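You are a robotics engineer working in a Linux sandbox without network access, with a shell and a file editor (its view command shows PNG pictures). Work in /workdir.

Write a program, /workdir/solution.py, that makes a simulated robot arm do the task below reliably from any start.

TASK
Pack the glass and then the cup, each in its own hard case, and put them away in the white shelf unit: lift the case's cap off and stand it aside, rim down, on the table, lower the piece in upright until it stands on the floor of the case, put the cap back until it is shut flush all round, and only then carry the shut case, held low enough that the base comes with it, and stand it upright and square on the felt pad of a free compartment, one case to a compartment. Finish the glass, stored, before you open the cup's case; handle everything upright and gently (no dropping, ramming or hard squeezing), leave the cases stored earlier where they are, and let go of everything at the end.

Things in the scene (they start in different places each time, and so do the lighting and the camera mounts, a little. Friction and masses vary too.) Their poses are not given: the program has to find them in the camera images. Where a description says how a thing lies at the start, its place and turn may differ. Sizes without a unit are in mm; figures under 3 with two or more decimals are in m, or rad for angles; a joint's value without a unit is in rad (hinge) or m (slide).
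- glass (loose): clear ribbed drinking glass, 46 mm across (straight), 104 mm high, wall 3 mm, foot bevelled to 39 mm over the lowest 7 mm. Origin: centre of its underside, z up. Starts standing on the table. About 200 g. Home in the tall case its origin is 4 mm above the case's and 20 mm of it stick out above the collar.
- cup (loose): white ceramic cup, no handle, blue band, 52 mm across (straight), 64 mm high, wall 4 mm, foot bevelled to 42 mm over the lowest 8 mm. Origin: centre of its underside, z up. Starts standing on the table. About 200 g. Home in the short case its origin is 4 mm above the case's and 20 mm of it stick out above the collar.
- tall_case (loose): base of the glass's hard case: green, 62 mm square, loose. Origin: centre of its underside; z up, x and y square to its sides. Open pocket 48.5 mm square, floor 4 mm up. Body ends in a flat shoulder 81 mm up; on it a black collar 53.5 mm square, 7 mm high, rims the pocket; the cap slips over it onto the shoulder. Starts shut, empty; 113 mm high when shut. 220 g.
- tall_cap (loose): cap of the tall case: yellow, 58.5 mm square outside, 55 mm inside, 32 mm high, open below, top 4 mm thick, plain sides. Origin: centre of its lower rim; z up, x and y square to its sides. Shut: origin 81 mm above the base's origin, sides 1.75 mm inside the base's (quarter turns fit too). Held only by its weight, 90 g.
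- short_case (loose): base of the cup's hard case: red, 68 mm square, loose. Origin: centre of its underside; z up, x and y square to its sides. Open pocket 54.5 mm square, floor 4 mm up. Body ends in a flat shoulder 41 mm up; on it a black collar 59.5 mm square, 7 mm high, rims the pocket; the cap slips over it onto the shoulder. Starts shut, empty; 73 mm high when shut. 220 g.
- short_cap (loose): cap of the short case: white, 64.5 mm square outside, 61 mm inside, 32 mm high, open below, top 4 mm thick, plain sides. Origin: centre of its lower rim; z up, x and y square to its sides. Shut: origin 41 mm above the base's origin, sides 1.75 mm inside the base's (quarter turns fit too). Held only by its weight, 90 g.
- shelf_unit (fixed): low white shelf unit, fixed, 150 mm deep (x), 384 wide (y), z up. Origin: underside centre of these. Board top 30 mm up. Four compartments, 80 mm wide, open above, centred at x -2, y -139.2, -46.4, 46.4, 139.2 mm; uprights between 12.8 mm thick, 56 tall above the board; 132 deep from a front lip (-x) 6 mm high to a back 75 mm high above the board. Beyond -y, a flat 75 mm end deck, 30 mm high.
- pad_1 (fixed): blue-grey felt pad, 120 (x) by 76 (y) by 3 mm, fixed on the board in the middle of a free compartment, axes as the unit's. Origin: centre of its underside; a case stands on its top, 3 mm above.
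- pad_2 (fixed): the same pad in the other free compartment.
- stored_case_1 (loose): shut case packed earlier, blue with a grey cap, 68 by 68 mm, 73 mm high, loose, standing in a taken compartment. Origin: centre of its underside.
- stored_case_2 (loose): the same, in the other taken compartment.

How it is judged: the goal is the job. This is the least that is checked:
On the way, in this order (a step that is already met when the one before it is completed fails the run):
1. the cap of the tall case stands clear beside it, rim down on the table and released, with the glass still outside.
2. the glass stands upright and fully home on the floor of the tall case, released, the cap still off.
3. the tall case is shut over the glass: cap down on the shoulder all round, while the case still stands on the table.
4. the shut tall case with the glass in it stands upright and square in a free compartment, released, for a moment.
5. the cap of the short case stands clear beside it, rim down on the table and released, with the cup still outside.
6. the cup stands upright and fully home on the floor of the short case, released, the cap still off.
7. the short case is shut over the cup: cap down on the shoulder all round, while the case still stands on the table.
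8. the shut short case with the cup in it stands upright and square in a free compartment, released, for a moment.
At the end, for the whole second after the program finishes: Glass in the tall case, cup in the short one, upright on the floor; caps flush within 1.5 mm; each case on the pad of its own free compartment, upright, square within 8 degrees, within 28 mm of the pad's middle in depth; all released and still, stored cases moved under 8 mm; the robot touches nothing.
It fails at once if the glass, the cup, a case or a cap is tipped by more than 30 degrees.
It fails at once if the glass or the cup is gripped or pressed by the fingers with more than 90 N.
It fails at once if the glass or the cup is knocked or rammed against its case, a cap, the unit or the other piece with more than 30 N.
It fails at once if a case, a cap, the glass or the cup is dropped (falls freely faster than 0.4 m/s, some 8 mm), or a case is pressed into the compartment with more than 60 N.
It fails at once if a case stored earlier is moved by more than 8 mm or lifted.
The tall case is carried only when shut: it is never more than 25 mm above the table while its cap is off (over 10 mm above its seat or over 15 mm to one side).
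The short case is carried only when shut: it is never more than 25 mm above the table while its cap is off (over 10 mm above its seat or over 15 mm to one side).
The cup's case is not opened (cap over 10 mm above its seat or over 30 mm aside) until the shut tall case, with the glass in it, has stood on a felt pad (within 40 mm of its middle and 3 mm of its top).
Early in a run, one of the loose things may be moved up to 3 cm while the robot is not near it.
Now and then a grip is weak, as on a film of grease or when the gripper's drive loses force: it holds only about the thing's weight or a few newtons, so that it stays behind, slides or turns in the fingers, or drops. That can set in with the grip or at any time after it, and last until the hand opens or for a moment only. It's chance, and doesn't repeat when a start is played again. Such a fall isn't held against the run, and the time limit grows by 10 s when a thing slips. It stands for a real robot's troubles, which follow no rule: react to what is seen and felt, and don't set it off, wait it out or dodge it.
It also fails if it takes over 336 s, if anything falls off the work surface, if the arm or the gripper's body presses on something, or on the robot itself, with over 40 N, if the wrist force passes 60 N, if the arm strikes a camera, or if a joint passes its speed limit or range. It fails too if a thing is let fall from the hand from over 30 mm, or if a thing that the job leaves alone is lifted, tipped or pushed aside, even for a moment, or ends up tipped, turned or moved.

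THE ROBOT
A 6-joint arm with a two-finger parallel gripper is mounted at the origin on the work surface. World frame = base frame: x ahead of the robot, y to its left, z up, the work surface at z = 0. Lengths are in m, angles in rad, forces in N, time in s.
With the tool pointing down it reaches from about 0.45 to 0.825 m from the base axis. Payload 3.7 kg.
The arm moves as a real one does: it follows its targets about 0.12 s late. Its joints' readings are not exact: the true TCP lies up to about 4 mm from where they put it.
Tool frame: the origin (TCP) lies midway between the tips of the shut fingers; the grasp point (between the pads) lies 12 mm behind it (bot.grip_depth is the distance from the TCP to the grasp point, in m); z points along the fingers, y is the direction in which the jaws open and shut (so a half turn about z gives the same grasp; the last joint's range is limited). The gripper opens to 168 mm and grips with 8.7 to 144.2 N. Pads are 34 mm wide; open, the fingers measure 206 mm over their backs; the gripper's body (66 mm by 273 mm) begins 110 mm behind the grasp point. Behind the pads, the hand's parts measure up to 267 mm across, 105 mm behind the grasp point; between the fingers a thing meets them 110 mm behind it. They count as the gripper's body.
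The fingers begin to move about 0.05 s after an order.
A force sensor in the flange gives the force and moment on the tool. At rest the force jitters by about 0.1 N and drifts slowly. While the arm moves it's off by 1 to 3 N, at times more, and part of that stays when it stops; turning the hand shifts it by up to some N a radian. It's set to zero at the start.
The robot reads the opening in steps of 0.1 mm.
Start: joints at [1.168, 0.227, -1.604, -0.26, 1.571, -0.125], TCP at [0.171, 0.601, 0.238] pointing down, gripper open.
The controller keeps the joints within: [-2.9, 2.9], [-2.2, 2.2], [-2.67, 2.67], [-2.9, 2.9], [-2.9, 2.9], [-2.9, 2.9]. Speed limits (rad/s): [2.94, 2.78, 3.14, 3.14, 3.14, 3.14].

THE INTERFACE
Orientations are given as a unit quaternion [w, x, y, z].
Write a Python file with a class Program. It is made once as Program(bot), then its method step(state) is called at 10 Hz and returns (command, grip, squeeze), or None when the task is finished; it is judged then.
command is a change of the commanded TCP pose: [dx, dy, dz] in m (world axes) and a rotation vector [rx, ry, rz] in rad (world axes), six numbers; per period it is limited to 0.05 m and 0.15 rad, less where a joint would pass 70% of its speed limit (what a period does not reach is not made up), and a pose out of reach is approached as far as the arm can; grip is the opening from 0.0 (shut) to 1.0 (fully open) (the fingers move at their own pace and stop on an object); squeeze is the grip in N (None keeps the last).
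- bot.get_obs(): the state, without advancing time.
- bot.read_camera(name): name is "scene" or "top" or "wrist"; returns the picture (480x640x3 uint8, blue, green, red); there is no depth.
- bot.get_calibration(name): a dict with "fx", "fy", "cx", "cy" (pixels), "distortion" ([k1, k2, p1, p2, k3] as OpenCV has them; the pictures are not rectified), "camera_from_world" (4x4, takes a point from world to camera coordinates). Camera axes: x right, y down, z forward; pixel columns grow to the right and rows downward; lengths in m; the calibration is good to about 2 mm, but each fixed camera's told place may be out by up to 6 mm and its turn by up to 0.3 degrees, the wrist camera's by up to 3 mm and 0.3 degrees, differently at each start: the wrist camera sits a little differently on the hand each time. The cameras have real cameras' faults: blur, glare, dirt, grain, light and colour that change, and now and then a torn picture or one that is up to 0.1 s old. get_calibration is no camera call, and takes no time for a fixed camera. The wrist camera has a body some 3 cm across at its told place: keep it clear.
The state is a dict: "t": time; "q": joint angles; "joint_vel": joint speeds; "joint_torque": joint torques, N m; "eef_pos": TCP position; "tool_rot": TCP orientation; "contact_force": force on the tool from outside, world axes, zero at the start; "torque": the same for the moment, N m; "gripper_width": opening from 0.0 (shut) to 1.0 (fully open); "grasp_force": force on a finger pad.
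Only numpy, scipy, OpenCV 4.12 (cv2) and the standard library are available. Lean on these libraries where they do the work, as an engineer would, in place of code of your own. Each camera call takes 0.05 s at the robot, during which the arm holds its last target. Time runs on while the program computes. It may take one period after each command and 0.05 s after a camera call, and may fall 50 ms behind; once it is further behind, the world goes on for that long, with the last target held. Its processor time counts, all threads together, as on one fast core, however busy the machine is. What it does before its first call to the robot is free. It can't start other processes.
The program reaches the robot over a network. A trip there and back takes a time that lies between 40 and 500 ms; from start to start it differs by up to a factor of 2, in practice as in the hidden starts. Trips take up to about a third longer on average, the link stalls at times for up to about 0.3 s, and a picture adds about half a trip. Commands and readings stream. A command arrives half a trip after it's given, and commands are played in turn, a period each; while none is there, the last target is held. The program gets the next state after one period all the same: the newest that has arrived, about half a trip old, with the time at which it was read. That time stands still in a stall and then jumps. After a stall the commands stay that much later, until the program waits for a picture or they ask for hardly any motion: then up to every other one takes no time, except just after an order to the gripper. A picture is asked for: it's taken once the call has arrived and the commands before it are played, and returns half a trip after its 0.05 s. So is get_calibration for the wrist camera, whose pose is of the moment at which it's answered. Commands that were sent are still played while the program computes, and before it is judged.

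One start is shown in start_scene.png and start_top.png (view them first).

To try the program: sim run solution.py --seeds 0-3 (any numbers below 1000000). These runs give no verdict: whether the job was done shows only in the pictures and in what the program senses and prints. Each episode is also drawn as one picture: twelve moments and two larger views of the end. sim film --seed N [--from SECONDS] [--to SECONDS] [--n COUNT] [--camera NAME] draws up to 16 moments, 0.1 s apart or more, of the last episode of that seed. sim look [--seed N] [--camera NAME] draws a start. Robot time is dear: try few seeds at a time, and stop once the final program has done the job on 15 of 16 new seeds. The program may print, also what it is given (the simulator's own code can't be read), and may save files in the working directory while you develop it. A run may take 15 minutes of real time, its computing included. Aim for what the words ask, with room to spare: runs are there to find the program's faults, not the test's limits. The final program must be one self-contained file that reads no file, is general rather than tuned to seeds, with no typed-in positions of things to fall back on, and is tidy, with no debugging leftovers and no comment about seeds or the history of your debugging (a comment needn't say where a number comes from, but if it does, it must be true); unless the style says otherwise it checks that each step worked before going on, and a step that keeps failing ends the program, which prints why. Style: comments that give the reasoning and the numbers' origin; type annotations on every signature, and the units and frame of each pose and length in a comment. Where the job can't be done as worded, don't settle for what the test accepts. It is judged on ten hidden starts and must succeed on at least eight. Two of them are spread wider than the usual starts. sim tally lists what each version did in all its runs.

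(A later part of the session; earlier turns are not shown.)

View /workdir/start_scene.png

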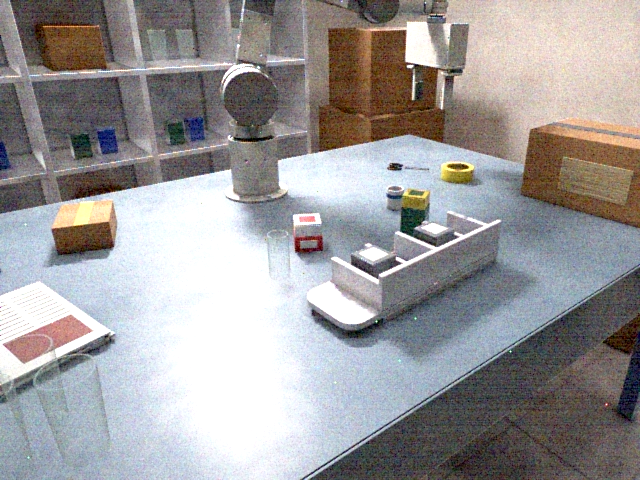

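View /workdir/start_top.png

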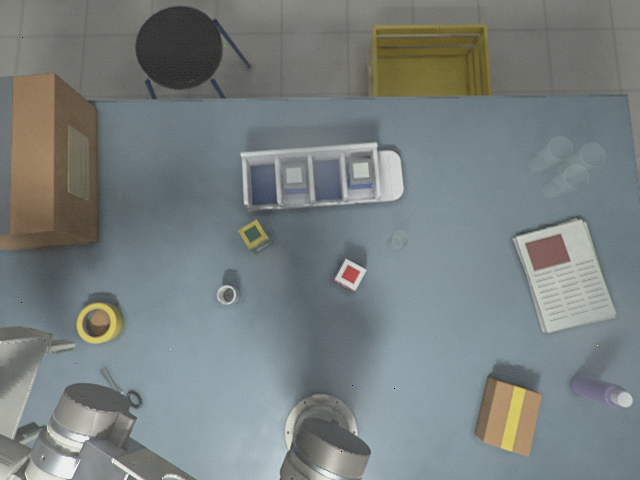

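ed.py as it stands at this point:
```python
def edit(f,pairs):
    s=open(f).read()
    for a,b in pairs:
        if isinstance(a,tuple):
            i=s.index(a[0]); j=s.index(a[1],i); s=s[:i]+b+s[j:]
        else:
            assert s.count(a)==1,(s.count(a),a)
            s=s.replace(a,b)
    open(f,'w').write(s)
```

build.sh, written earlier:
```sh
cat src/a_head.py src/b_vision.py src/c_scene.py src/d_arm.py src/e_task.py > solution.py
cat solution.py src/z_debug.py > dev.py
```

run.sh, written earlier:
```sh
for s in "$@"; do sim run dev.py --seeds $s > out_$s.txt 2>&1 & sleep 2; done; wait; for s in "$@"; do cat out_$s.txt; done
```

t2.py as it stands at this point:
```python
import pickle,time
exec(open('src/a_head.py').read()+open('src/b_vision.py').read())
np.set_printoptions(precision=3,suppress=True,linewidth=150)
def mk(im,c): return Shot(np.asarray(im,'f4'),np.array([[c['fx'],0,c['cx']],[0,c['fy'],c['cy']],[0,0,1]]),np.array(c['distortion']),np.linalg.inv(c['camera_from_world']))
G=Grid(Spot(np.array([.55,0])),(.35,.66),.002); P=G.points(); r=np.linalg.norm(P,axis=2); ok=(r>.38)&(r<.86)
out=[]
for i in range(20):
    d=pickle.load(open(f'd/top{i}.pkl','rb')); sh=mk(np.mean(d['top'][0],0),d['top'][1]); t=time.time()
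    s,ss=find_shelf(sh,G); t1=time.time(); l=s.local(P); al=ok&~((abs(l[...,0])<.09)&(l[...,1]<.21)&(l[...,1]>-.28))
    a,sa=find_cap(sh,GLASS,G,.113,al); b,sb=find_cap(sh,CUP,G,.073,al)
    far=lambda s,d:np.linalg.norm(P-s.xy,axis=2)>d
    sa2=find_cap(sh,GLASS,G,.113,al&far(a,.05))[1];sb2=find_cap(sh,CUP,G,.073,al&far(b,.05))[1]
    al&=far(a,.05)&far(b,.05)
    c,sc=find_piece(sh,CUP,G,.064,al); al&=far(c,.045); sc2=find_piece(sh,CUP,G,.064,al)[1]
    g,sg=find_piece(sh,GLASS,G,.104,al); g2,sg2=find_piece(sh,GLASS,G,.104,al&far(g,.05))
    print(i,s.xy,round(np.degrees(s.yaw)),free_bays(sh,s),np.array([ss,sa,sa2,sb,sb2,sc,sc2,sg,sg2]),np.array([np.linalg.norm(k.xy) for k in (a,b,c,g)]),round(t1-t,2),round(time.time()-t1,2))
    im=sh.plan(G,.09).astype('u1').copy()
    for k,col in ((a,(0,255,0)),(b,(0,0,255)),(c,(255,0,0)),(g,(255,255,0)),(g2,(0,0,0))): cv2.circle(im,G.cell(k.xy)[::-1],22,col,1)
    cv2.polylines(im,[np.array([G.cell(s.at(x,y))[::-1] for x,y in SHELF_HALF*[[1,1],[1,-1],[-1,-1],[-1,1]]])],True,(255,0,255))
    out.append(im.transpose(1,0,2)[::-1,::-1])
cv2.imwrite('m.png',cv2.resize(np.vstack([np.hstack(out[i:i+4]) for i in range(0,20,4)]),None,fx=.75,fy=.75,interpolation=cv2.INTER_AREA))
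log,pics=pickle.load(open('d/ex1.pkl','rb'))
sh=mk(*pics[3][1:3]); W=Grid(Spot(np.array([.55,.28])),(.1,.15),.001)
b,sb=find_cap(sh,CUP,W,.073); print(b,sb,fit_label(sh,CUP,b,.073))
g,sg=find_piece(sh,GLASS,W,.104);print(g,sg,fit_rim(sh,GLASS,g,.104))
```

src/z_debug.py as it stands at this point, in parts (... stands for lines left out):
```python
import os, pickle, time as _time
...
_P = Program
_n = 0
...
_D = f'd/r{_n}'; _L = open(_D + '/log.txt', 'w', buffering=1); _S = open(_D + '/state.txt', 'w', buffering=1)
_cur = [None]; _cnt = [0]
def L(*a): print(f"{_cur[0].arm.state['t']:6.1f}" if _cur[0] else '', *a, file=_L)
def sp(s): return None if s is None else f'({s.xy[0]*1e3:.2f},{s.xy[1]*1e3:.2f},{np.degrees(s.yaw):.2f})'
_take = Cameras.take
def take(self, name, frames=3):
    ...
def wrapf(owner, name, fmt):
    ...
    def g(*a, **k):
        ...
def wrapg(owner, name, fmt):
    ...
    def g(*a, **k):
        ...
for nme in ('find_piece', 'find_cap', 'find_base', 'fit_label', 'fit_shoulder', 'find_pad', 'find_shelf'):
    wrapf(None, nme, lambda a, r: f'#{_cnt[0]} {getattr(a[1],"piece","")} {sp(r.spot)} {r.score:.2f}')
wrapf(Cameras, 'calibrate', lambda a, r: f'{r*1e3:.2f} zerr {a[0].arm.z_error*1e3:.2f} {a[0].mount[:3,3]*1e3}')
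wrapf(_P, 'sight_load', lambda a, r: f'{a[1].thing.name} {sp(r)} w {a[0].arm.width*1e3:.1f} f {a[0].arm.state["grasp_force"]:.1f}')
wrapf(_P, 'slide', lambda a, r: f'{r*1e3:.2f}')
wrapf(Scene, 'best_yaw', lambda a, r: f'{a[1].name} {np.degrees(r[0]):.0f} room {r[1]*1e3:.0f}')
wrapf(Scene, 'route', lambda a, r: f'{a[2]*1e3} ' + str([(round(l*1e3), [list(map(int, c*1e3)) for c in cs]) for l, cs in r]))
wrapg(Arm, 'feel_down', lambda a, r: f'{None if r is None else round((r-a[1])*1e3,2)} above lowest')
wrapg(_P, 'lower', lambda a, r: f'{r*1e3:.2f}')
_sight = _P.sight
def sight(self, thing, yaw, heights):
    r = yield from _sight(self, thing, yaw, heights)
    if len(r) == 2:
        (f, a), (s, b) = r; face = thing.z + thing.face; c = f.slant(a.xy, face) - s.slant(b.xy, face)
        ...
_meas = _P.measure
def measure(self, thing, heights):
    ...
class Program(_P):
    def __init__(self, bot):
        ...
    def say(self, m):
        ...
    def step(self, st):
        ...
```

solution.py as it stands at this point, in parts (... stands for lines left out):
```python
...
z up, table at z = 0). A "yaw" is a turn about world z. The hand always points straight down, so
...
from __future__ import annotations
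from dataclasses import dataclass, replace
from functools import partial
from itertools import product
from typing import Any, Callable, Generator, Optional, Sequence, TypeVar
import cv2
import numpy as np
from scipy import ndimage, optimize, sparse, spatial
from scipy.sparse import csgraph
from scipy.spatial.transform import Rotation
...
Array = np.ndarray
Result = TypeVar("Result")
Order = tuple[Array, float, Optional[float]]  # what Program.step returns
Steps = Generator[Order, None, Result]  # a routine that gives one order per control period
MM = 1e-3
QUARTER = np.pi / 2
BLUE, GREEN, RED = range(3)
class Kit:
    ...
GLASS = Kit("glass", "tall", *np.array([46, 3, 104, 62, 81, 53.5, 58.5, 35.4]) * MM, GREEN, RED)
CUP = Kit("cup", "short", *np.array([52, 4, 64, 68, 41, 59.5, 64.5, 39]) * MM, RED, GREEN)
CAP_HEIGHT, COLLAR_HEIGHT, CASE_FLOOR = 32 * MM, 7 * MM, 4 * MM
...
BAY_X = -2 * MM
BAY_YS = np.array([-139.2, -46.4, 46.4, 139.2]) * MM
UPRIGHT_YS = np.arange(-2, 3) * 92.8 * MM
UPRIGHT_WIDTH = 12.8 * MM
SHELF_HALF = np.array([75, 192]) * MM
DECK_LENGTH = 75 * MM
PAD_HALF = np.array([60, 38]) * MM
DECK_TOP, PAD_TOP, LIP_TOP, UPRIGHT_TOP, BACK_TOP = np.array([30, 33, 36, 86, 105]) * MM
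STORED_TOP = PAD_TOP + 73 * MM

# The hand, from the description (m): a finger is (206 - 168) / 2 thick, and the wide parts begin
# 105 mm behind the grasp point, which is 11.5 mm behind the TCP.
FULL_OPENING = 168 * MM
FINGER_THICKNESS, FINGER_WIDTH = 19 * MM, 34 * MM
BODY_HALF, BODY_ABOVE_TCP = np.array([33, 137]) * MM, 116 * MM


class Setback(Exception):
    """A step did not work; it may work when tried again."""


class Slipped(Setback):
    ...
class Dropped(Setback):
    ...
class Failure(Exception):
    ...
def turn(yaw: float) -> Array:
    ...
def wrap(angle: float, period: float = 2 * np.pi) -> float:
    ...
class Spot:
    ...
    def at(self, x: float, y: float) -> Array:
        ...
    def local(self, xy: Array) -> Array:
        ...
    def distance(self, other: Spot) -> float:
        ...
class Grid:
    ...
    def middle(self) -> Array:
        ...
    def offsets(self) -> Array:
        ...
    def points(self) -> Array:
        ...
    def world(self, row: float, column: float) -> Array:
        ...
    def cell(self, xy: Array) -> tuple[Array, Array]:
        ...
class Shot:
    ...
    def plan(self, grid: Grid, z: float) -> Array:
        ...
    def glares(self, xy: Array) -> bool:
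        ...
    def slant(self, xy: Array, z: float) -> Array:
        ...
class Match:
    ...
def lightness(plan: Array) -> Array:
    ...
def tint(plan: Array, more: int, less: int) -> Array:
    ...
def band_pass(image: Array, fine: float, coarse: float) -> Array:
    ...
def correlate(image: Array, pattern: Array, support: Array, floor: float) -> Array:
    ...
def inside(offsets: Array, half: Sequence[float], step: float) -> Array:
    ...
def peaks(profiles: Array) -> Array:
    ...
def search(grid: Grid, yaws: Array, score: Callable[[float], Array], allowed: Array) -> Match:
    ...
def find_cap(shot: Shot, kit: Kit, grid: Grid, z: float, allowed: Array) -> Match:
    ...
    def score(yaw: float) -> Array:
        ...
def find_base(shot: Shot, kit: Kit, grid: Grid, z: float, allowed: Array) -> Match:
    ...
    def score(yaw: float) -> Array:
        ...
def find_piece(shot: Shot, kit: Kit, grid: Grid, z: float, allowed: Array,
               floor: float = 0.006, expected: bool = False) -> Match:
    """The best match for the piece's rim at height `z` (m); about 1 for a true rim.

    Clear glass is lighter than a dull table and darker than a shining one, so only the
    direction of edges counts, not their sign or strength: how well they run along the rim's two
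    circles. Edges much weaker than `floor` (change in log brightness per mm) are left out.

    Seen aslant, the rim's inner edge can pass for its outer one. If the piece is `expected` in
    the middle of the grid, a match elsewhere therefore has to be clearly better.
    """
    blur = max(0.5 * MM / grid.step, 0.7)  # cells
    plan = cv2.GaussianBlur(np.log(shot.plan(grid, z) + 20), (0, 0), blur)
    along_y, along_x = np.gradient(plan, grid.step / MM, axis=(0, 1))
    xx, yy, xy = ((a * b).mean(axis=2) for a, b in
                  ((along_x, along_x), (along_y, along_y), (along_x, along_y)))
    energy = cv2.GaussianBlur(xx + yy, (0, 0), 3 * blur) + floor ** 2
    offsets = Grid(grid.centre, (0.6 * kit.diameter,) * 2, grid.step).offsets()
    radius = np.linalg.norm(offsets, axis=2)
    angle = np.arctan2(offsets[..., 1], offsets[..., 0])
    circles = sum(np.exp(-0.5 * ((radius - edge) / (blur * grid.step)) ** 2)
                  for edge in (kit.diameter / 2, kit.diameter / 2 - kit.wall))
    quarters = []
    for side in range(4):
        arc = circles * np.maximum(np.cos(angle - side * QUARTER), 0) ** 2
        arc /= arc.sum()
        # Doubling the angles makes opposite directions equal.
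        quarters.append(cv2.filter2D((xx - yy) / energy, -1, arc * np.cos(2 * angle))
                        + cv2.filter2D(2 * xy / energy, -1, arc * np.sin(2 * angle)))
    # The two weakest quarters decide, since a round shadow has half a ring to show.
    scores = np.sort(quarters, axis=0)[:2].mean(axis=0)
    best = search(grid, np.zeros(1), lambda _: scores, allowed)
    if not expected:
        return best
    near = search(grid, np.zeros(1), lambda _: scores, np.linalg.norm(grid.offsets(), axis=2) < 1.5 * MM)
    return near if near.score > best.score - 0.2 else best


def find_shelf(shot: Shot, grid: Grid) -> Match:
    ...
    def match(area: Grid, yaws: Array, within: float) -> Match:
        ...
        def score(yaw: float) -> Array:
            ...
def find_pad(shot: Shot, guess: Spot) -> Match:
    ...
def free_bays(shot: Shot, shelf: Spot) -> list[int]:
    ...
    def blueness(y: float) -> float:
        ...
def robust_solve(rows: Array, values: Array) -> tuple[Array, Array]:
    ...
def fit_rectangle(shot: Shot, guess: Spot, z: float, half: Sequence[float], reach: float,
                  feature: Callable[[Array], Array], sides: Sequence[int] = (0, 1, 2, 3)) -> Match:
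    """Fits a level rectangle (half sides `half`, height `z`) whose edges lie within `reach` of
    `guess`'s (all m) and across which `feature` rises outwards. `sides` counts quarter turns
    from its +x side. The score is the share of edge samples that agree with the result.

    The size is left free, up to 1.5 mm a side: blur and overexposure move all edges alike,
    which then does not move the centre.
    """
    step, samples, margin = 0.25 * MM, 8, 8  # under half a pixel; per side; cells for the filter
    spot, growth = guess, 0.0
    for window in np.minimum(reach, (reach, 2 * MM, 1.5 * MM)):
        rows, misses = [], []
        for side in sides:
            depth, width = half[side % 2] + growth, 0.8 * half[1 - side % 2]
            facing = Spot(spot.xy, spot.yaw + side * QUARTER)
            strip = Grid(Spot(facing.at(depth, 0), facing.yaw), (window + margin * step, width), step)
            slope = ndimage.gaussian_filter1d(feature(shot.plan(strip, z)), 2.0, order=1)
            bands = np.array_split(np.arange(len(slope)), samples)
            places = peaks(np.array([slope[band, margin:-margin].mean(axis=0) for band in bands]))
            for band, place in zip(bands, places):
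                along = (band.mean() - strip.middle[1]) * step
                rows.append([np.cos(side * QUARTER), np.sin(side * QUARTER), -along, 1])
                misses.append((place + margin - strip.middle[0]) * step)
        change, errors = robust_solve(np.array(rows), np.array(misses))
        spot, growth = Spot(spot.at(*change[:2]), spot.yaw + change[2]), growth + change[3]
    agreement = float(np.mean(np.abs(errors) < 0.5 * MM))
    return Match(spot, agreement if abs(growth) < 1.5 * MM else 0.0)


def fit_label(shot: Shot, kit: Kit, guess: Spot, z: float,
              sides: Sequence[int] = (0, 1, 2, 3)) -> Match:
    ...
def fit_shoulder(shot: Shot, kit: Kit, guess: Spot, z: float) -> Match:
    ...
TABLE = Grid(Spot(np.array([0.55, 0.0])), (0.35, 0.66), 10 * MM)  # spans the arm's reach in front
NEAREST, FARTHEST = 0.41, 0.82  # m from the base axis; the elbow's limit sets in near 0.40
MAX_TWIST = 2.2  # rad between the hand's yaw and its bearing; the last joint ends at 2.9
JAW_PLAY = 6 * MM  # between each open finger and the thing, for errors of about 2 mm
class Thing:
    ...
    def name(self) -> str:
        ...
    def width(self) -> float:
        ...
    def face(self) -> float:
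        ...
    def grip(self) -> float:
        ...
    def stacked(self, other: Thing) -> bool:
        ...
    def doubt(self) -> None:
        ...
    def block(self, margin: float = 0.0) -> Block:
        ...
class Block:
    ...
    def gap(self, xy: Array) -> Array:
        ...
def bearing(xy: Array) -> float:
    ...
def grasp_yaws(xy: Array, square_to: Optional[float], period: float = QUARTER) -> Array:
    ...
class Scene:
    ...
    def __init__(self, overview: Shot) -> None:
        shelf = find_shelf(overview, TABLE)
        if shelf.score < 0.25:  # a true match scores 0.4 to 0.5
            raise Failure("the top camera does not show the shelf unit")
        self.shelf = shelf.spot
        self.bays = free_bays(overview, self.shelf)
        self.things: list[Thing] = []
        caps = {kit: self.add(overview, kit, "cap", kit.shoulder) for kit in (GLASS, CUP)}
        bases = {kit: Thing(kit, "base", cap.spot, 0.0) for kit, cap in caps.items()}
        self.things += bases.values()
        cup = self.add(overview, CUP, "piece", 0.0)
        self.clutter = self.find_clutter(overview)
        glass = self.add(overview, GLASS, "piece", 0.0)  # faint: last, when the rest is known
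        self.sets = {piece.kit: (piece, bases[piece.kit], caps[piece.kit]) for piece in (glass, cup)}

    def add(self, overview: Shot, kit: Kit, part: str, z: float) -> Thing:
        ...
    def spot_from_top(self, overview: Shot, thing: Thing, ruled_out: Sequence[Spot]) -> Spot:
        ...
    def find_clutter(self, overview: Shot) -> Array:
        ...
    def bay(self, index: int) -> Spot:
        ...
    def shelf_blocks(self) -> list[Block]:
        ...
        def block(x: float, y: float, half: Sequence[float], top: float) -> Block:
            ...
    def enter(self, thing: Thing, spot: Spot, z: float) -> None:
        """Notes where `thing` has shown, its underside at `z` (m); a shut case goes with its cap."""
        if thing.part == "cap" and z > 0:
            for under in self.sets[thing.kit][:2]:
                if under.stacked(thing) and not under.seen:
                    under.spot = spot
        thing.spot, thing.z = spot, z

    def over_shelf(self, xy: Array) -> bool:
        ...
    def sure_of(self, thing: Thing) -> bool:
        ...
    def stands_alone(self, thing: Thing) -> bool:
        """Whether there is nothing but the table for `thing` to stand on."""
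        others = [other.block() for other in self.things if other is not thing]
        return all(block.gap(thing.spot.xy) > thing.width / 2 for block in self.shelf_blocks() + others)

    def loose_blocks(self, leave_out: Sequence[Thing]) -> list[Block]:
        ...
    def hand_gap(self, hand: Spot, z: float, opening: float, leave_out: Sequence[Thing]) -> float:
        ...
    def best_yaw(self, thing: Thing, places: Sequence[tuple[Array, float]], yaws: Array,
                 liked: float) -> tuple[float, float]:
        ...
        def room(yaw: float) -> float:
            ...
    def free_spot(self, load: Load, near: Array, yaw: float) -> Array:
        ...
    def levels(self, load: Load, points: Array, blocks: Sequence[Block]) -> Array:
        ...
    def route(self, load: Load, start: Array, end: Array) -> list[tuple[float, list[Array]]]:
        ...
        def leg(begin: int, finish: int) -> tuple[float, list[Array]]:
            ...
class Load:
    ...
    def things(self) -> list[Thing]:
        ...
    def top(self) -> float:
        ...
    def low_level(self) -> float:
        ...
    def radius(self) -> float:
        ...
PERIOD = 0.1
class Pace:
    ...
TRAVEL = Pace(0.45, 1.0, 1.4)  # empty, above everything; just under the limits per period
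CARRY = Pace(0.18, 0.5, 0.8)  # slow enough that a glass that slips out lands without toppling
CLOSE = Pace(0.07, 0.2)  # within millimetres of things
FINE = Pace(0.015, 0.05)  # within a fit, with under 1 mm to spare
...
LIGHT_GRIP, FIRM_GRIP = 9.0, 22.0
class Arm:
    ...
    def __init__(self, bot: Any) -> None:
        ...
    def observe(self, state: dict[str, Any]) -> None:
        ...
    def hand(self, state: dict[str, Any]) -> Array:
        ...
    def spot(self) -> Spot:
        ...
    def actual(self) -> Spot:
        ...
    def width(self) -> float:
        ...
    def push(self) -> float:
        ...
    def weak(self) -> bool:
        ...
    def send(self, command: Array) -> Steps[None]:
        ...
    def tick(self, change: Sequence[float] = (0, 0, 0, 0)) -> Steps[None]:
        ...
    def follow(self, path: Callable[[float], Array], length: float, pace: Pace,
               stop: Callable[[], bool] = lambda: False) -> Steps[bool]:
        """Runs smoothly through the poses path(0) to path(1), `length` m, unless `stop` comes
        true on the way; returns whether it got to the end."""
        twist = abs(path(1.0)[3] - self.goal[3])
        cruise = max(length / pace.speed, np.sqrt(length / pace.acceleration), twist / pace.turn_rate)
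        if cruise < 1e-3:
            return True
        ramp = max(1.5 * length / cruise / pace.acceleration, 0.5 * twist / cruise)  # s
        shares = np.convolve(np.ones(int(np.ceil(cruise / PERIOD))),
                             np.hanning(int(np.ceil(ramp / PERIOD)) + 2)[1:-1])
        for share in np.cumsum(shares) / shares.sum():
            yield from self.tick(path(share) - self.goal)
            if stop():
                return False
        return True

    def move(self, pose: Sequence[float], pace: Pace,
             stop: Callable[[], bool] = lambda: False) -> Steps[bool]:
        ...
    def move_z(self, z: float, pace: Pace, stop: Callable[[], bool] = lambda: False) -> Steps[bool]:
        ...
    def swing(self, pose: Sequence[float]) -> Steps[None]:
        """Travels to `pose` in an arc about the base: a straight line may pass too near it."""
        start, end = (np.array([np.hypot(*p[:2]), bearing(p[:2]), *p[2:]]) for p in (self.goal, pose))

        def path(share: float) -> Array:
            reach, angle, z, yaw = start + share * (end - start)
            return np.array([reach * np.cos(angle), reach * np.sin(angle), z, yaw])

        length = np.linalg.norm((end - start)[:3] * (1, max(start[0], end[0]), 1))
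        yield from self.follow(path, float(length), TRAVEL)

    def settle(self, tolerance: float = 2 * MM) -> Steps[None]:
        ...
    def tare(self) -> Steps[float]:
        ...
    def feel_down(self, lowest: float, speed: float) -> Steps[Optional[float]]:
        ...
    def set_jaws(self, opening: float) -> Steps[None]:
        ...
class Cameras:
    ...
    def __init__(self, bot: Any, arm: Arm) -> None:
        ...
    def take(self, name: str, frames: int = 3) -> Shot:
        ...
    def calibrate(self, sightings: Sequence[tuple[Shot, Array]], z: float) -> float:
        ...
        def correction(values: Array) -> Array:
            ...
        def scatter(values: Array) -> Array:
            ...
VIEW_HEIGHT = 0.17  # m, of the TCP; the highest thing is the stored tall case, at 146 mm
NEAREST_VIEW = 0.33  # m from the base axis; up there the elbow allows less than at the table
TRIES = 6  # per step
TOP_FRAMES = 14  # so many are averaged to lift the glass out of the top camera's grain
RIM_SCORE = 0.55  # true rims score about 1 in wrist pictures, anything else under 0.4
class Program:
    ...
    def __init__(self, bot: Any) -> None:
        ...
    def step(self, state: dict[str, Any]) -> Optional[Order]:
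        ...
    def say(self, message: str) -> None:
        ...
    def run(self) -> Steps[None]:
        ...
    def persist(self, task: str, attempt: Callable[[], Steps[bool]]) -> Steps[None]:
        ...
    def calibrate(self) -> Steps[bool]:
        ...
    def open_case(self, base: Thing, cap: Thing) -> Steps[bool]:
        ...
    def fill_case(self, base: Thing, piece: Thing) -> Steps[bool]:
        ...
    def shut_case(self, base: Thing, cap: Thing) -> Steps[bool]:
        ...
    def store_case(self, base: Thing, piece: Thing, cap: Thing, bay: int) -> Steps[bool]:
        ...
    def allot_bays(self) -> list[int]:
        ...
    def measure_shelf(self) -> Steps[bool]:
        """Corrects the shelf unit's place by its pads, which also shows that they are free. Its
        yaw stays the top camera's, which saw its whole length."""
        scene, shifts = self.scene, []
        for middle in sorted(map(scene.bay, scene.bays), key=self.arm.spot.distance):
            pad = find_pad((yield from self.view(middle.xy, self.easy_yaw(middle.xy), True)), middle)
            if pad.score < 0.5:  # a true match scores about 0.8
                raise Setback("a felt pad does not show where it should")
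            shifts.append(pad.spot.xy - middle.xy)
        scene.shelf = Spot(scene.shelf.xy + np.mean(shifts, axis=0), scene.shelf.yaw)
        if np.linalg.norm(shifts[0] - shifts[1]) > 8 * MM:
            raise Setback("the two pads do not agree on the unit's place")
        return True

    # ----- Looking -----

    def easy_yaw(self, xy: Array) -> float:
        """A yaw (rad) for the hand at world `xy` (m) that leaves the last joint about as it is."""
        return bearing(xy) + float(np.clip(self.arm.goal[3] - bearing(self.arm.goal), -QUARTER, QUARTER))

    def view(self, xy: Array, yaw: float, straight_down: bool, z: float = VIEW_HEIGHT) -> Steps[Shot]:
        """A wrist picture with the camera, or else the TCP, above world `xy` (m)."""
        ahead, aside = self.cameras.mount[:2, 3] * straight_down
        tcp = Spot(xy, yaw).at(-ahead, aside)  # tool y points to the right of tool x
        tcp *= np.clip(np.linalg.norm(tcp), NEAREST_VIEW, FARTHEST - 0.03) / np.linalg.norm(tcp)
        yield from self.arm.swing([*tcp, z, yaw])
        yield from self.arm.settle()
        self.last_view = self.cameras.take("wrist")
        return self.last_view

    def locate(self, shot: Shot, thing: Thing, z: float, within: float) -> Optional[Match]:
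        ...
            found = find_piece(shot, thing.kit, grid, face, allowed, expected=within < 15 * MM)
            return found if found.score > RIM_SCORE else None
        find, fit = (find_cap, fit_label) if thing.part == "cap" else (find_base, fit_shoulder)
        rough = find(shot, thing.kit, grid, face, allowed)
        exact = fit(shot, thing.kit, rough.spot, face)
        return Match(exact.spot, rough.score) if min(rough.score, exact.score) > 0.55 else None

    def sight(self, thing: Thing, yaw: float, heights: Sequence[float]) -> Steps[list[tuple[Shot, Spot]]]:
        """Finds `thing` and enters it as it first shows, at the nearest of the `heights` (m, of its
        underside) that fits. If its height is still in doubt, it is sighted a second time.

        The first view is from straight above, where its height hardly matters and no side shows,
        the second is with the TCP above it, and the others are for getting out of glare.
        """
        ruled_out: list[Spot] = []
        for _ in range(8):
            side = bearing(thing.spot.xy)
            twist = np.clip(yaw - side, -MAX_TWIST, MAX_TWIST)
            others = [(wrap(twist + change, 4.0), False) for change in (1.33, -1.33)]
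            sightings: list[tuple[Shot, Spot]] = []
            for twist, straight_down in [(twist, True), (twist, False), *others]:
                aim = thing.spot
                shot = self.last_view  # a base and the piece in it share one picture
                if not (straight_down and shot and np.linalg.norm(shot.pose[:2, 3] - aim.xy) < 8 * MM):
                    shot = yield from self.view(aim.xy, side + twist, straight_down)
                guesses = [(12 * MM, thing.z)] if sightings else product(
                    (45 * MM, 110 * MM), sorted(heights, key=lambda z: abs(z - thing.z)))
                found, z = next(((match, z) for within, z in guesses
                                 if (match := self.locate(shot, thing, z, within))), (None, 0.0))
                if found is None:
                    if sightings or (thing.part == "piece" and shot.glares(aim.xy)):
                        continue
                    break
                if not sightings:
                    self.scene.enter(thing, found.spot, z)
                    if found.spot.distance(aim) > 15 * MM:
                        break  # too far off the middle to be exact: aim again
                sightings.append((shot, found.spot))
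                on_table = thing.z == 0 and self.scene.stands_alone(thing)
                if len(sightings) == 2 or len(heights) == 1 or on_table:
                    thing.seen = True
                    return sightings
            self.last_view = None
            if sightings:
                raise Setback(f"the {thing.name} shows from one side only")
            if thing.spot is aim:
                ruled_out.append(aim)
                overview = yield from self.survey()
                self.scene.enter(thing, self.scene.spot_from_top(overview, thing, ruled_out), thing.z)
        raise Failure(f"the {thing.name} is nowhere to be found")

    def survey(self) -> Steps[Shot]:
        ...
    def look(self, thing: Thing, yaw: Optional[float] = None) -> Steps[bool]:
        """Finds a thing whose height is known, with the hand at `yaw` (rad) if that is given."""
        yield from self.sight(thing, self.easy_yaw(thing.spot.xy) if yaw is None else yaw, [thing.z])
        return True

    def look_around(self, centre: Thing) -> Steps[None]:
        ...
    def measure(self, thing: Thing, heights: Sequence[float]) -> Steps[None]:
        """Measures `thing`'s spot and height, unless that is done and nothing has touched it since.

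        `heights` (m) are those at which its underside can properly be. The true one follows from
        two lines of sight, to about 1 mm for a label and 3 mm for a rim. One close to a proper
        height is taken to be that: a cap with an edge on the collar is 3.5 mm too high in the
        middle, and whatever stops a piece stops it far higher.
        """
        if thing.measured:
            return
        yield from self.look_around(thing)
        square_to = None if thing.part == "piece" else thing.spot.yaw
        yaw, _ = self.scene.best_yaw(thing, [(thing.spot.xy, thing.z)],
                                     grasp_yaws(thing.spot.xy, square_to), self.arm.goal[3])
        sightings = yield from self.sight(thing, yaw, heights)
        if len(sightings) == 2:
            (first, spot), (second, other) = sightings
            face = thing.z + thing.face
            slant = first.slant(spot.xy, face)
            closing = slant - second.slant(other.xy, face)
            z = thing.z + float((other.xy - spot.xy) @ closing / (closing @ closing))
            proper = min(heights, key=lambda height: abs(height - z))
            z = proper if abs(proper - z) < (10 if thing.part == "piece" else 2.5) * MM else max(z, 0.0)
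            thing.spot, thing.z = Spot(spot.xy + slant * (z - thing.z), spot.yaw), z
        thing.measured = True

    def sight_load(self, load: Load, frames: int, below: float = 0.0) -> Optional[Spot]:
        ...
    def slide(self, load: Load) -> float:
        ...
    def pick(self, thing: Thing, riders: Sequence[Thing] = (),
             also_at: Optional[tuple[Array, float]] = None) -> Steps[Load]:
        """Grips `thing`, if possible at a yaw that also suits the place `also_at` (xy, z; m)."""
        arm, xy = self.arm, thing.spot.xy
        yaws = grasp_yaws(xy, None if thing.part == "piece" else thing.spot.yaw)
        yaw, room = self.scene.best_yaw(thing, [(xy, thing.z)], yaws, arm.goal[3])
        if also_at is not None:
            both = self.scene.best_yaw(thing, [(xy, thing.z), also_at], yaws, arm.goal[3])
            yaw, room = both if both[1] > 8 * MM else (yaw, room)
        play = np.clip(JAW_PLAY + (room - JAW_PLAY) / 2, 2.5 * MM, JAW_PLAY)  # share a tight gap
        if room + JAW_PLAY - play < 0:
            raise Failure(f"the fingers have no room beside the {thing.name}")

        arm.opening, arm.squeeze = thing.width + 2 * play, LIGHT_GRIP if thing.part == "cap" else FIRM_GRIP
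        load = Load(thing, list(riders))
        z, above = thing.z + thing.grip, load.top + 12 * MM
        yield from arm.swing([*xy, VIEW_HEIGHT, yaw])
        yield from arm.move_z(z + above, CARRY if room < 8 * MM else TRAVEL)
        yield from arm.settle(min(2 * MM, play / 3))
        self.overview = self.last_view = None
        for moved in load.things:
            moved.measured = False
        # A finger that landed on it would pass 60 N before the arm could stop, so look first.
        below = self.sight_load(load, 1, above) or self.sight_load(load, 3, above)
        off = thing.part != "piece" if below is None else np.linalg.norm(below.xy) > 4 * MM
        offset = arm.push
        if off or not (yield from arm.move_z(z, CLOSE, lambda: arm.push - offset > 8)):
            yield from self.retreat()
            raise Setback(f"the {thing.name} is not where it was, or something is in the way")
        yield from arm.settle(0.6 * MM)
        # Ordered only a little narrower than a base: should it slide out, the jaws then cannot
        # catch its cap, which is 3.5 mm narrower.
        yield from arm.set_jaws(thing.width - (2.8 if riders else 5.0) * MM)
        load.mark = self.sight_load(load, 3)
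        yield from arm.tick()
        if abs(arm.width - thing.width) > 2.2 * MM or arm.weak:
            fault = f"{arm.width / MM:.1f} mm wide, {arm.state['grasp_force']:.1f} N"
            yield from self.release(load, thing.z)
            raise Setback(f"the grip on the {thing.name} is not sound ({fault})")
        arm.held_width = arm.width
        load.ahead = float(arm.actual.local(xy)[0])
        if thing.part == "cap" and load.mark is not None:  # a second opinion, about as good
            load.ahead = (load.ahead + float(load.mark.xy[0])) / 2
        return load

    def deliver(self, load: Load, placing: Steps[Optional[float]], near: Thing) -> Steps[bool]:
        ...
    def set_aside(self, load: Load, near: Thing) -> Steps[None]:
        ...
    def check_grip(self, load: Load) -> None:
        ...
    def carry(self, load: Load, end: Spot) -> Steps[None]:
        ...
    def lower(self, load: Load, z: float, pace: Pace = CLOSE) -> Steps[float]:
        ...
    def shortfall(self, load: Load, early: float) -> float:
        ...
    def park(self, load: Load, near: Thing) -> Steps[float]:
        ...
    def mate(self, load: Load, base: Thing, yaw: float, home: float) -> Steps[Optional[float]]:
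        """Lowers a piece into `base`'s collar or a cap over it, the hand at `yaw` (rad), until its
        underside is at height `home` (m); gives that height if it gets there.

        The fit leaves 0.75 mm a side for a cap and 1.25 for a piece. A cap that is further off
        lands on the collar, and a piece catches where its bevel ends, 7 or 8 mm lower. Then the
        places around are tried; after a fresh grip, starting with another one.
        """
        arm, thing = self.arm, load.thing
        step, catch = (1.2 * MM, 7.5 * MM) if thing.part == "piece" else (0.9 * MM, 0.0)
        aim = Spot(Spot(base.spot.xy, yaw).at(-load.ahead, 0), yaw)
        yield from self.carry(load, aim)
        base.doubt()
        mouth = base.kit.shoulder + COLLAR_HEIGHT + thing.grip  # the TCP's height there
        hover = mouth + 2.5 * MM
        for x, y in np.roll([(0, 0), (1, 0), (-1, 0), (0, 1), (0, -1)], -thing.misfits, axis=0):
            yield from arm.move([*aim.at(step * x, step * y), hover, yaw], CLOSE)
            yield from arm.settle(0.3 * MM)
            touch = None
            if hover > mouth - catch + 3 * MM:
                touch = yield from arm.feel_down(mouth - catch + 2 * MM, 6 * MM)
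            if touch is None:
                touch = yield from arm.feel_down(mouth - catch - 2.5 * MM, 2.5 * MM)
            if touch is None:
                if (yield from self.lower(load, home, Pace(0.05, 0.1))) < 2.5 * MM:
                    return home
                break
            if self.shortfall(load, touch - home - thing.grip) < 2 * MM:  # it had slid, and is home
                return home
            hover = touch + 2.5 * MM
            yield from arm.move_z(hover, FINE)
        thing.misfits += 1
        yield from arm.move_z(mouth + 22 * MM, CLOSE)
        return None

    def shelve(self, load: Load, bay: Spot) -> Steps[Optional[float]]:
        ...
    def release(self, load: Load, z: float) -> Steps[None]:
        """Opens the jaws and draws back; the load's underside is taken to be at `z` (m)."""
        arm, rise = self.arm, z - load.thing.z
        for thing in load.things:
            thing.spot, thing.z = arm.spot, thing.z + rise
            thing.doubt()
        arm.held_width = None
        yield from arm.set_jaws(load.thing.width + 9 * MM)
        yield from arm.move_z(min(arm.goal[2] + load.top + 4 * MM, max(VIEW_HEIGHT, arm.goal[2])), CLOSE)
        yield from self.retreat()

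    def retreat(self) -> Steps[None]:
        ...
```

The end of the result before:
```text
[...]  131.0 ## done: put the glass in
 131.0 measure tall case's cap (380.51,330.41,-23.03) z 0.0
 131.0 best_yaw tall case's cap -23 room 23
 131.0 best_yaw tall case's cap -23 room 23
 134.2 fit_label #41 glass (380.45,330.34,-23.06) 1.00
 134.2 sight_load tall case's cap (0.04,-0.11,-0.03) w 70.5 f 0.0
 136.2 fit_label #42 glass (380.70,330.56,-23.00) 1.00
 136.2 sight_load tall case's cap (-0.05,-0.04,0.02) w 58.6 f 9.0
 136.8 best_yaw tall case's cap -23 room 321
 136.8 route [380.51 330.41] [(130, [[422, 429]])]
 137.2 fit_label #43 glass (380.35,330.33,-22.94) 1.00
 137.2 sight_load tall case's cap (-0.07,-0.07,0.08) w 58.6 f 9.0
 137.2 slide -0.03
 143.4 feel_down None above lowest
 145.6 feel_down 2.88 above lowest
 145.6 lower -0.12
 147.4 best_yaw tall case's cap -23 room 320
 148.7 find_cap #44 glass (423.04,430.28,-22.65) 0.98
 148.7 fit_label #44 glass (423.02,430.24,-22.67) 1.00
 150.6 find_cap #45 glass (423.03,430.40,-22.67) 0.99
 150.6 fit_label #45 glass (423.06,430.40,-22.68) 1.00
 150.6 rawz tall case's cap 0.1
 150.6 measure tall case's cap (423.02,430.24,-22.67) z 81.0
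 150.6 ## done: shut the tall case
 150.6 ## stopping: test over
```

```bash
cd /workdir && cat > tw.py <<'EOF'
from ed import edit
edit('src/e_task.py', [
("""        places around are tried; after a fresh grip, starting with another one.
""", """        places around are tried; after a fresh grip, starting with another one.

        A piece that stops a few mm early, deep in its pocket, has slid down in the fingers unseen.
        It is let go if the gap is less than the 8 mm that would count as a drop.
"""),
("""        step, catch = (1.2 * MM, 7.5 * MM) if thing.part == "piece" else (0.9 * MM, 0.0)
""", """        step, catch, slack = np.array((1.2, 7.5, 6.5) if thing.part == "piece" else (0.9, 0, 2.5)) * MM
"""),
("Pace(0.05, 0.1))) < 2.5 * MM:", "Pace(0.05, 0.1))) < slack:"),
])
edit('src/a_head.py', [
("which is 11.5 mm behind the TCP.", "which is 12 mm behind the TCP."),
("np.array([33, 137]) * MM, 116 * MM", "np.array([33, 137]) * MM, 117 * MM"),
])
EOF
python3 tw.py && sh build.sh && awk 'length>100{print FILENAME": "FNR": "length}' src/[a-e]*.py; python3 -m pyflakes solution.py 2>&1 | head; python3 - <<'EOF'
import ast,re,collections
src=open('/workdir/solution.py').read(); t=ast.parse(src)
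for n in ast.walk(t):
    if isinstance(n,ast.FunctionDef):
        miss=[a.arg for a in n.args.args if a.annotation is None and a.arg!='self']
        if miss or n.returns is None: print('annot',n.name,miss)
        if not ast.get_docstring(n): print('nodoc',n.name,n.lineno)
w=collections.Counter(re.findall(r'[A-Za-z_]\w*',src))
names=set()
for n in ast.walk(t):
    if isinstance(n,(ast.FunctionDef,ast.ClassDef)): names.add(n.name)
    if isinstance(n,ast.Name) and isinstance(n.ctx,ast.Store): names.add(n.id)
    if isinstance(n,ast.Attribute) and isinstance(n.ctx,ast.Store): names.add(n.attr)
    if isinstance(n,ast.alias): names.add(n.asname or n.name)
print([n for n in names if w[n]<2])
EOF
grep -n -i "seed\|debug\|todo" solution.py
```

```text
src/b_vision.py: 196: 105
src/b_vision.py: 269: 102
src/c_scene.py: 109: 101
src/c_scene.py: 167: 101
src/c_scene.py: 185: 104
src/d_arm.py: 95: 102
src/d_arm.py: 120: 102
src/e_task.py: 183: 101
src/e_task.py: 196: 105
src/e_task.py: 198: 102
src/e_task.py: 227: 106
src/e_task.py: 243: 103
src/e_task.py: 268: 102
src/e_task.py: 281: 101
src/e_task.py: 314: 104
src/e_task.py: 367: 107
src/e_task.py: 514: 103
src/e_task.py: 574: 105
nodoc score 262
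nodoc score 276
nodoc match 325
nodoc blueness 360
nodoc __init__ 524
nodoc __init__ 774
nodoc __init__ 935
nodoc __init__ 998
nodoc score 329
nodoc block 583
nodoc room 637
nodoc leg 696
nodoc path 866
nodoc correction 964
nodoc scatter 969
['annotations']
```

```bash
cd /workdir && cat > tw2.py <<'EOF'
from ed import edit
edit('src/b_vision.py', [
("""    near = search(grid, np.zeros(1), lambda _: scores, np.linalg.norm(grid.offsets(), axis=2) < 1.5 * MM)
""", """    middle = np.linalg.norm(grid.offsets(), axis=2) < 1.5 * MM
    near = search(grid, np.zeros(1), lambda _: scores, middle)
"""),
("""            strip = Grid(Spot(facing.at(depth, 0), facing.yaw), (window + margin * step, width), step)
""", """            edge = Spot(facing.at(depth, 0), facing.yaw)
            strip = Grid(edge, (window + margin * step, width), step)
"""),
])
edit('src/c_scene.py', [
("""        self.sets = {piece.kit: (piece, bases[piece.kit], caps[piece.kit]) for piece in (glass, cup)}
""", """        self.sets = {kit: (piece, bases[kit], caps[kit])
                     for kit, piece in ((GLASS, glass), (CUP, cup))}
"""),
("Notes where `thing` has shown, its underside at `z` (m); a shut case goes with its cap.",
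 "Notes where `thing` shows, its underside at `z` (m); a shut case goes with its cap."),
("""        return all(block.gap(thing.spot.xy) > thing.width / 2 for block in self.shelf_blocks() + others)
""", """        return all(block.gap(thing.spot.xy) > thing.width / 2
                   for block in self.shelf_blocks() + others)
"""),
])
edit('src/d_arm.py', [
("""        cruise = max(length / pace.speed, np.sqrt(length / pace.acceleration), twist / pace.turn_rate)
""", """        cruise = max(length / pace.speed, np.sqrt(length / pace.acceleration),
                     twist / pace.turn_rate)  # s
"""),
("""        start, end = (np.array([np.hypot(*p[:2]), bearing(p[:2]), *p[2:]]) for p in (self.goal, pose))
""", """        start, end = (np.array([np.hypot(*p[:2]), bearing(p[:2]), *p[2:]])
                      for p in (self.goal, pose))
"""),
])
edit('src/e_task.py', [
("""            pad = find_pad((yield from self.view(middle.xy, self.easy_yaw(middle.xy), True)), middle)
""", """            shot = yield from self.view(middle.xy, self.easy_yaw(middle.xy), True)
            pad = find_pad(shot, middle)
"""),
("""        return bearing(xy) + float(np.clip(self.arm.goal[3] - bearing(self.arm.goal), -QUARTER, QUARTER))
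""", """        twist = self.arm.goal[3] - bearing(self.arm.goal)
        return bearing(xy) + float(np.clip(twist, -QUARTER, QUARTER))
"""),
("""    def view(self, xy: Array, yaw: float, straight_down: bool, z: float = VIEW_HEIGHT) -> Steps[Shot]:
        \"\"\"A wrist picture with the camera, or else the TCP, above world `xy` (m).\"\"\"
""", """    def view(self, xy: Array, yaw: float, straight_down: bool,
             z: float = VIEW_HEIGHT) -> Steps[Shot]:
        \"\"\"A wrist picture with the camera, or else the TCP, above world `xy` (m); the TCP is at
        height `z` (m) and the hand at `yaw` (rad).\"\"\"
"""),
("""    def sight(self, thing: Thing, yaw: float, heights: Sequence[float]) -> Steps[list[tuple[Shot, Spot]]]:
        \"\"\"Finds `thing` and enters it as it first shows, at the nearest of the `heights` (m, of its
        underside) that fits. If its height is still in doubt, it is sighted a second time.
""", """    def sight(self, thing: Thing, yaw: float,
              heights: Sequence[float]) -> Steps[list[tuple[Shot, Spot]]]:
        \"\"\"Finds `thing` and enters it as it first shows, at the nearest of the `heights` (m, of its
        underside) that fits. If its height is still in doubt, it is sighted a second time.
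"""),
("""                if not (straight_down and shot and np.linalg.norm(shot.pose[:2, 3] - aim.xy) < 8 * MM):
""", """                if not (straight_down and shot and aim.distance(Spot(shot.pose[:2, 3])) < 8 * MM):
"""),
("""                self.scene.enter(thing, self.scene.spot_from_top(overview, thing, ruled_out), thing.z)
""", """                likeliest = self.scene.spot_from_top(overview, thing, ruled_out)
                self.scene.enter(thing, likeliest, thing.z)
"""),
("""        yield from self.sight(thing, self.easy_yaw(thing.spot.xy) if yaw is None else yaw, [thing.z])
""", """        yaw = self.easy_yaw(thing.spot.xy) if yaw is None else yaw
        yield from self.sight(thing, yaw, [thing.z])
"""),
("""            z = proper if abs(proper - z) < (10 if thing.part == "piece" else 2.5) * MM else max(z, 0.0)
""", """            close = (10 if thing.part == "piece" else 2.5) * MM
            z = proper if abs(proper - z) < close else max(z, 0.0)
"""),
("""        arm.opening, arm.squeeze = thing.width + 2 * play, LIGHT_GRIP if thing.part == "cap" else FIRM_GRIP
""", """        arm.opening = thing.width + 2 * play
        arm.squeeze = LIGHT_GRIP if thing.part == "cap" else FIRM_GRIP
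"""),
("""        step, catch, slack = np.array((1.2, 7.5, 6.5) if thing.part == "piece" else (0.9, 0, 2.5)) * MM
""", """        # m: between the places tried; below the collar's top, where it catches; short of home
        step, catch, slack = MM * np.array(
            (1.2, 7.5, 6.5) if thing.part == "piece" else (0.9, 0.0, 2.5))
"""),
("""        yield from arm.move_z(min(arm.goal[2] + load.top + 4 * MM, max(VIEW_HEIGHT, arm.goal[2])), CLOSE)
""", """        clear = arm.goal[2] + load.top + 4 * MM  # slowly while the fingers are beside it
        yield from arm.move_z(min(clear, max(VIEW_HEIGHT, arm.goal[2])), CLOSE)
"""),
])
EOF
python3 tw2.py && sh build.sh && awk 'length>100{print FILENAME": "FNR": "length}' src/[a-e]*.py; python3 -m py_compile solution.py && md5sum solution.py && sh run.sh 100 101 102 103
```

```text
bf51e31470787070775bc05a5f82ce75  solution.py
seed 100: ran (231.22 s, 5.67 s of it while the program computed)
  peaks (forces smoothed over 0.04 s; joint_speed as a share of its limit): {'wrist_N': 14.8, 'joint_speed': 0.49}
  printed:
    dir d/r15
     138.7 s  setback in 'open the short case': the short case's cap slipped: it has moved in the fingers
     229.2 s  both cases are packed and stored
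seed 100 drawn, picture: /workdir/pics/film_41_100.png
1 run
seed 101: ran (234.86 s, 5.01 s of it while the program computed)
  peaks (forces smoothed over 0.04 s; joint_speed as a share of its limit): {'wrist_N': 17.68, 'joint_speed': 0.53}
  printed:
    dir d/r16
     232.9 s  both cases are packed and stored
seed 101 drawn, picture: /workdir/pics/film_42_101.png
1 run
seed 102: ran (221.43 s, 4.55 s of it while the program computed)
  peaks (forces smoothed over 0.04 s; joint_speed as a share of its limit): {'wrist_N': 10.73, 'joint_speed': 0.55}
  printed:
    dir d/r17
     219.6 s  both cases are packed and stored
seed 102 drawn, picture: /workdir/pics/film_43_102.png
1 run
seed 103: ran (218.3 s, 4.58 s of it while the program computed)
  peaks (forces smoothed over 0.04 s; joint_speed as a share of its limit): {'wrist_N': 14.39, 'joint_speed': 0.48}
  printed:
    dir d/r18
     216.4 s  both cases are packed and stored
seed 103 drawn, picture: /workdir/pics/film_44_103.png
1 run
```

View /workdir/pics/film_41_100.png

```bash
cd /workdir && for r in 15 16 17 18; do echo r$r; grep -E "##|feel_down|lower|rawz|calibrate" d/r$r/log.txt | tr -s ' ' | sed 's/ above lowest//' | tr '\n' '|'; echo; done; python3 -c "
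import cv2;print(cv2.imread('pics/film_41_100.png').shape)"
```

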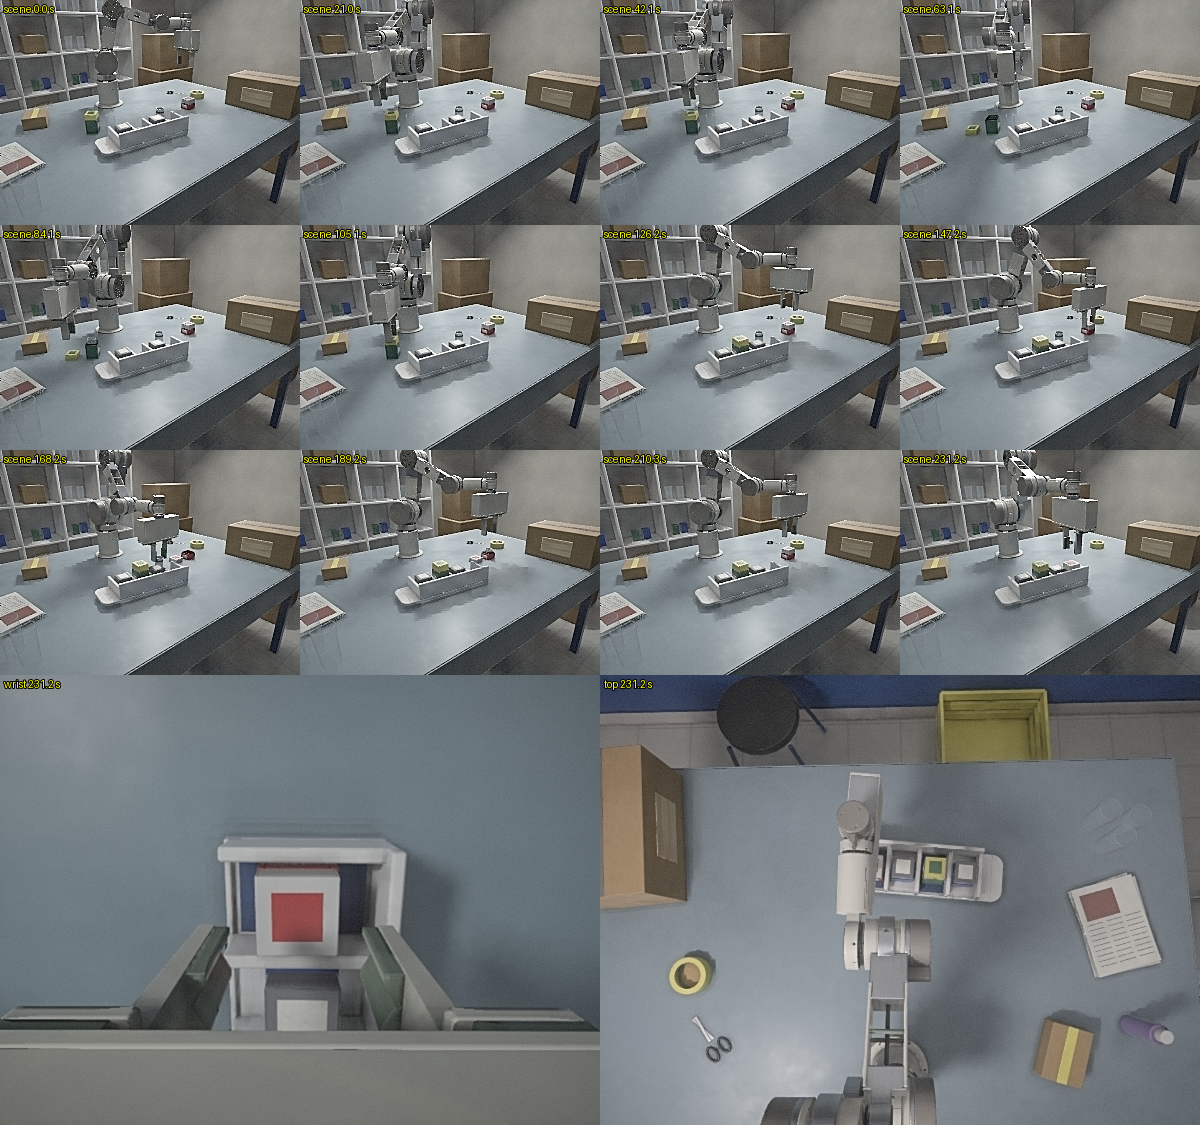

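```text
r15
 18.2 feel_down 4.09| 31.5 calibrate 0.16 zerr -1.91 [ 93.35 2.22 -218.57]| 31.5 ## done: calibrate the hand| 35.9 ## done: measure the shelf unit| 38.1 ## done: find the glass| 41.9 rawz tall case's cap 0.29| 53.2 feel_down 3.29| 53.2 lower 0.29| 59.3 ## done: open the tall case| 71.9 feel_down None| 73.8 feel_down None| 76.9 feel_down 5.57| 76.9 lower 0.86| 82.2 rawz glass -1.05| 82.2 ## done: put the glass in| 94.8 feel_down None| 96.8 feel_down 3.26| 96.8 lower 0.26| 101.9 rawz tall case's cap 0.18| 101.9 ## done: shut the tall case| 115.9 feel_down 2.84| 115.9 lower -0.16| 121.2 rawz tall case's cap -0.75| 121.2 ## done: store the tall case| 126.2 rawz short case's cap -0.97| 136.7 feel_down None| 136.7 lower 0.00| 138.7 ## setback in 'open the short case': the short case's cap slipped: it has moved in the fingers| 141.9 rawz short case's cap -0.64| 153.0 feel_down 3.52| 153.0 lower 0.52| 162.4 ## done: open the short case| 178.8 feel_down None| 180.8 feel_down None| 183.8 feel_down 2.8| 183.8 lower -0.20| 189.3 rawz cup -1.6| 189.3 ## done: put the cup in| 201.3 feel_down None| 203.3 feel_down 3.04| 203.3 lower 0.04| 208.7 rawz short case's cap -0.77| 208.7 ## done: shut the short case| 223.6 feel_down 3.45| 223.6 lower 0.45| 229.2 rawz short case's cap -0.66| 229.2 ## done: store the short case| 229.2 ## both cases are packed and stored|
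r16
 18.0 feel_down 4.1| 30.9 calibrate 0.15 zerr -1.90 [ 92.55 1.9 -217.78]| 30.9 ## done: calibrate the hand| 35.6 ## done: measure the shelf unit| 39.6 ## done: find the glass| 46.5 rawz tall case's cap 0.02| 58.1 feel_down 3.19| 58.1 lower 0.19| 63.8 ## done: open the tall case| 85.0 feel_down None| 87.0 feel_down None| 90.8 feel_down 3.1| 90.8 lower 0.10| 96.3 rawz glass -1.5| 96.3 ## done: put the glass in| 109.2 feel_down None| 111.2 feel_down 3.34| 111.2 lower 0.34| 116.6 rawz tall case's cap -0.61| 116.6 ## done: shut the tall case| 133.7 feel_down 3.18| 133.7 lower 0.18| 139.2 rawz tall case's cap -0.45| 139.2 ## done: store the tall case| 143.6 rawz short case's cap -0.95| 155.6 feel_down 3.03| 155.6 lower 0.03| 161.6 ## done: open the short case| 182.3 feel_down None| 184.2 feel_down None| 187.1 feel_down 3.46| 187.1 lower 0.46| 192.5 rawz cup -1.95| 192.5 ## done: put the cup in| 205.0 feel_down None| 207.0 feel_down 3.55| 207.0 lower 0.55| 212.6 rawz short case's cap -1.02| 212.6 ## done: shut the short case| 227.2 feel_down 3.12| 227.2 lower 0.12| 232.9 rawz short case's cap -0.98| 232.9 ## done: store the short case| 232.9 ## both cases are packed and stored|
r17
 14.9 feel_down 3.77| 27.2 calibrate 0.15 zerr -2.23 [ 90.56 2.7 -221.23]| 27.2 ## done: calibrate the hand| 31.5 ## done: measure the shelf unit| 35.0 ## done: find the glass| 39.8 rawz tall case's cap -0.62| 50.3 feel_down 3.19| 50.3 lower 0.19| 55.8 ## done: open the tall case| 78.2 feel_down None| 80.0 feel_down None| 84.0 feel_down 2.94| 84.0 lower -0.06| 88.9 rawz glass -1.03| 88.9 ## done: put the glass in| 101.3 feel_down None| 103.3 feel_down 3.14| 103.3 lower 0.14| 108.2 rawz tall case's cap -0.48| 108.2 ## done: shut the tall case| 127.1 feel_down 2.95| 127.1 lower -0.05| 132.3 rawz tall case's cap -0.82| 132.3 ## done: store the tall case| 136.1 rawz short case's cap -0.55| 146.8 feel_down 3.56| 146.8 lower 0.56| 152.7 ## done: open the short case| 169.2 feel_down None| 171.1 feel_down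 None| 174.3 feel_down 2.47| 174.3 lower -0.53| 179.4 rawz cup -2.03| 179.4 ## done: put the cup in| 191.5 feel_down None| 193.6 feel_down 2.82| 193.6 lower -0.18| 198.7 rawz short case's cap -1.39| 198.7 ## done: shut the short case| 214.1 feel_down 3.47| 214.1 lower 0.47| 219.6 rawz short case's cap -0.71| 219.6 ## done: store the short case| 219.6 ## both cases are packed and stored|
r18
 15.5 feel_down 3.82| 28.4 calibrate 0.15 zerr -2.18 [ 92.53 0.71 -219.24]| 28.4 ## done: calibrate the hand| 32.4 ## done: measure the shelf unit| 34.7 ## done: find the glass| 41.8 rawz tall case's cap 0.14| 53.2 feel_down 2.95| 53.2 lower -0.05| 59.1 ## done: open the tall case| 80.0 feel_down None| 82.0 feel_down None| 85.8 feel_down 3.33| 85.8 lower 0.33| 91.0 rawz glass -0.56| 91.0 ## done: put the glass in| 103.0 feel_down None| 105.0 feel_down 3.35| 105.0 lower 0.35| 110.3 rawz tall case's cap 0.38| 110.3 ## done: shut the tall case| 124.6 feel_down 2.82| 124.6 lower -0.18| 129.9 rawz tall case's cap -0.75| 129.9 ## done: store the tall case| 137.5 rawz short case's cap 0.51| 148.7 feel_down 3.16| 148.7 lower 0.16| 154.2 ## done: open the short case| 167.4 feel_down None| 169.3 feel_down None| 172.2 feel_down 3.23| 172.2 lower 0.23| 177.4 rawz cup -0.75| 177.4 ## done: put the cup in| 190.1 feel_down None| 192.1 feel_down 3.24| 192.1 lower 0.24| 197.6 rawz short case's cap -0.33| 197.6 ## done: shut the short case| 211.0 feel_down 2.48| 211.0 lower -0.52| 216.4 rawz short case's cap -0.32| 216.4 ## done: store the short case| 216.4 ## both cases are packed and stored|
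(1125, 1200, 3)
```

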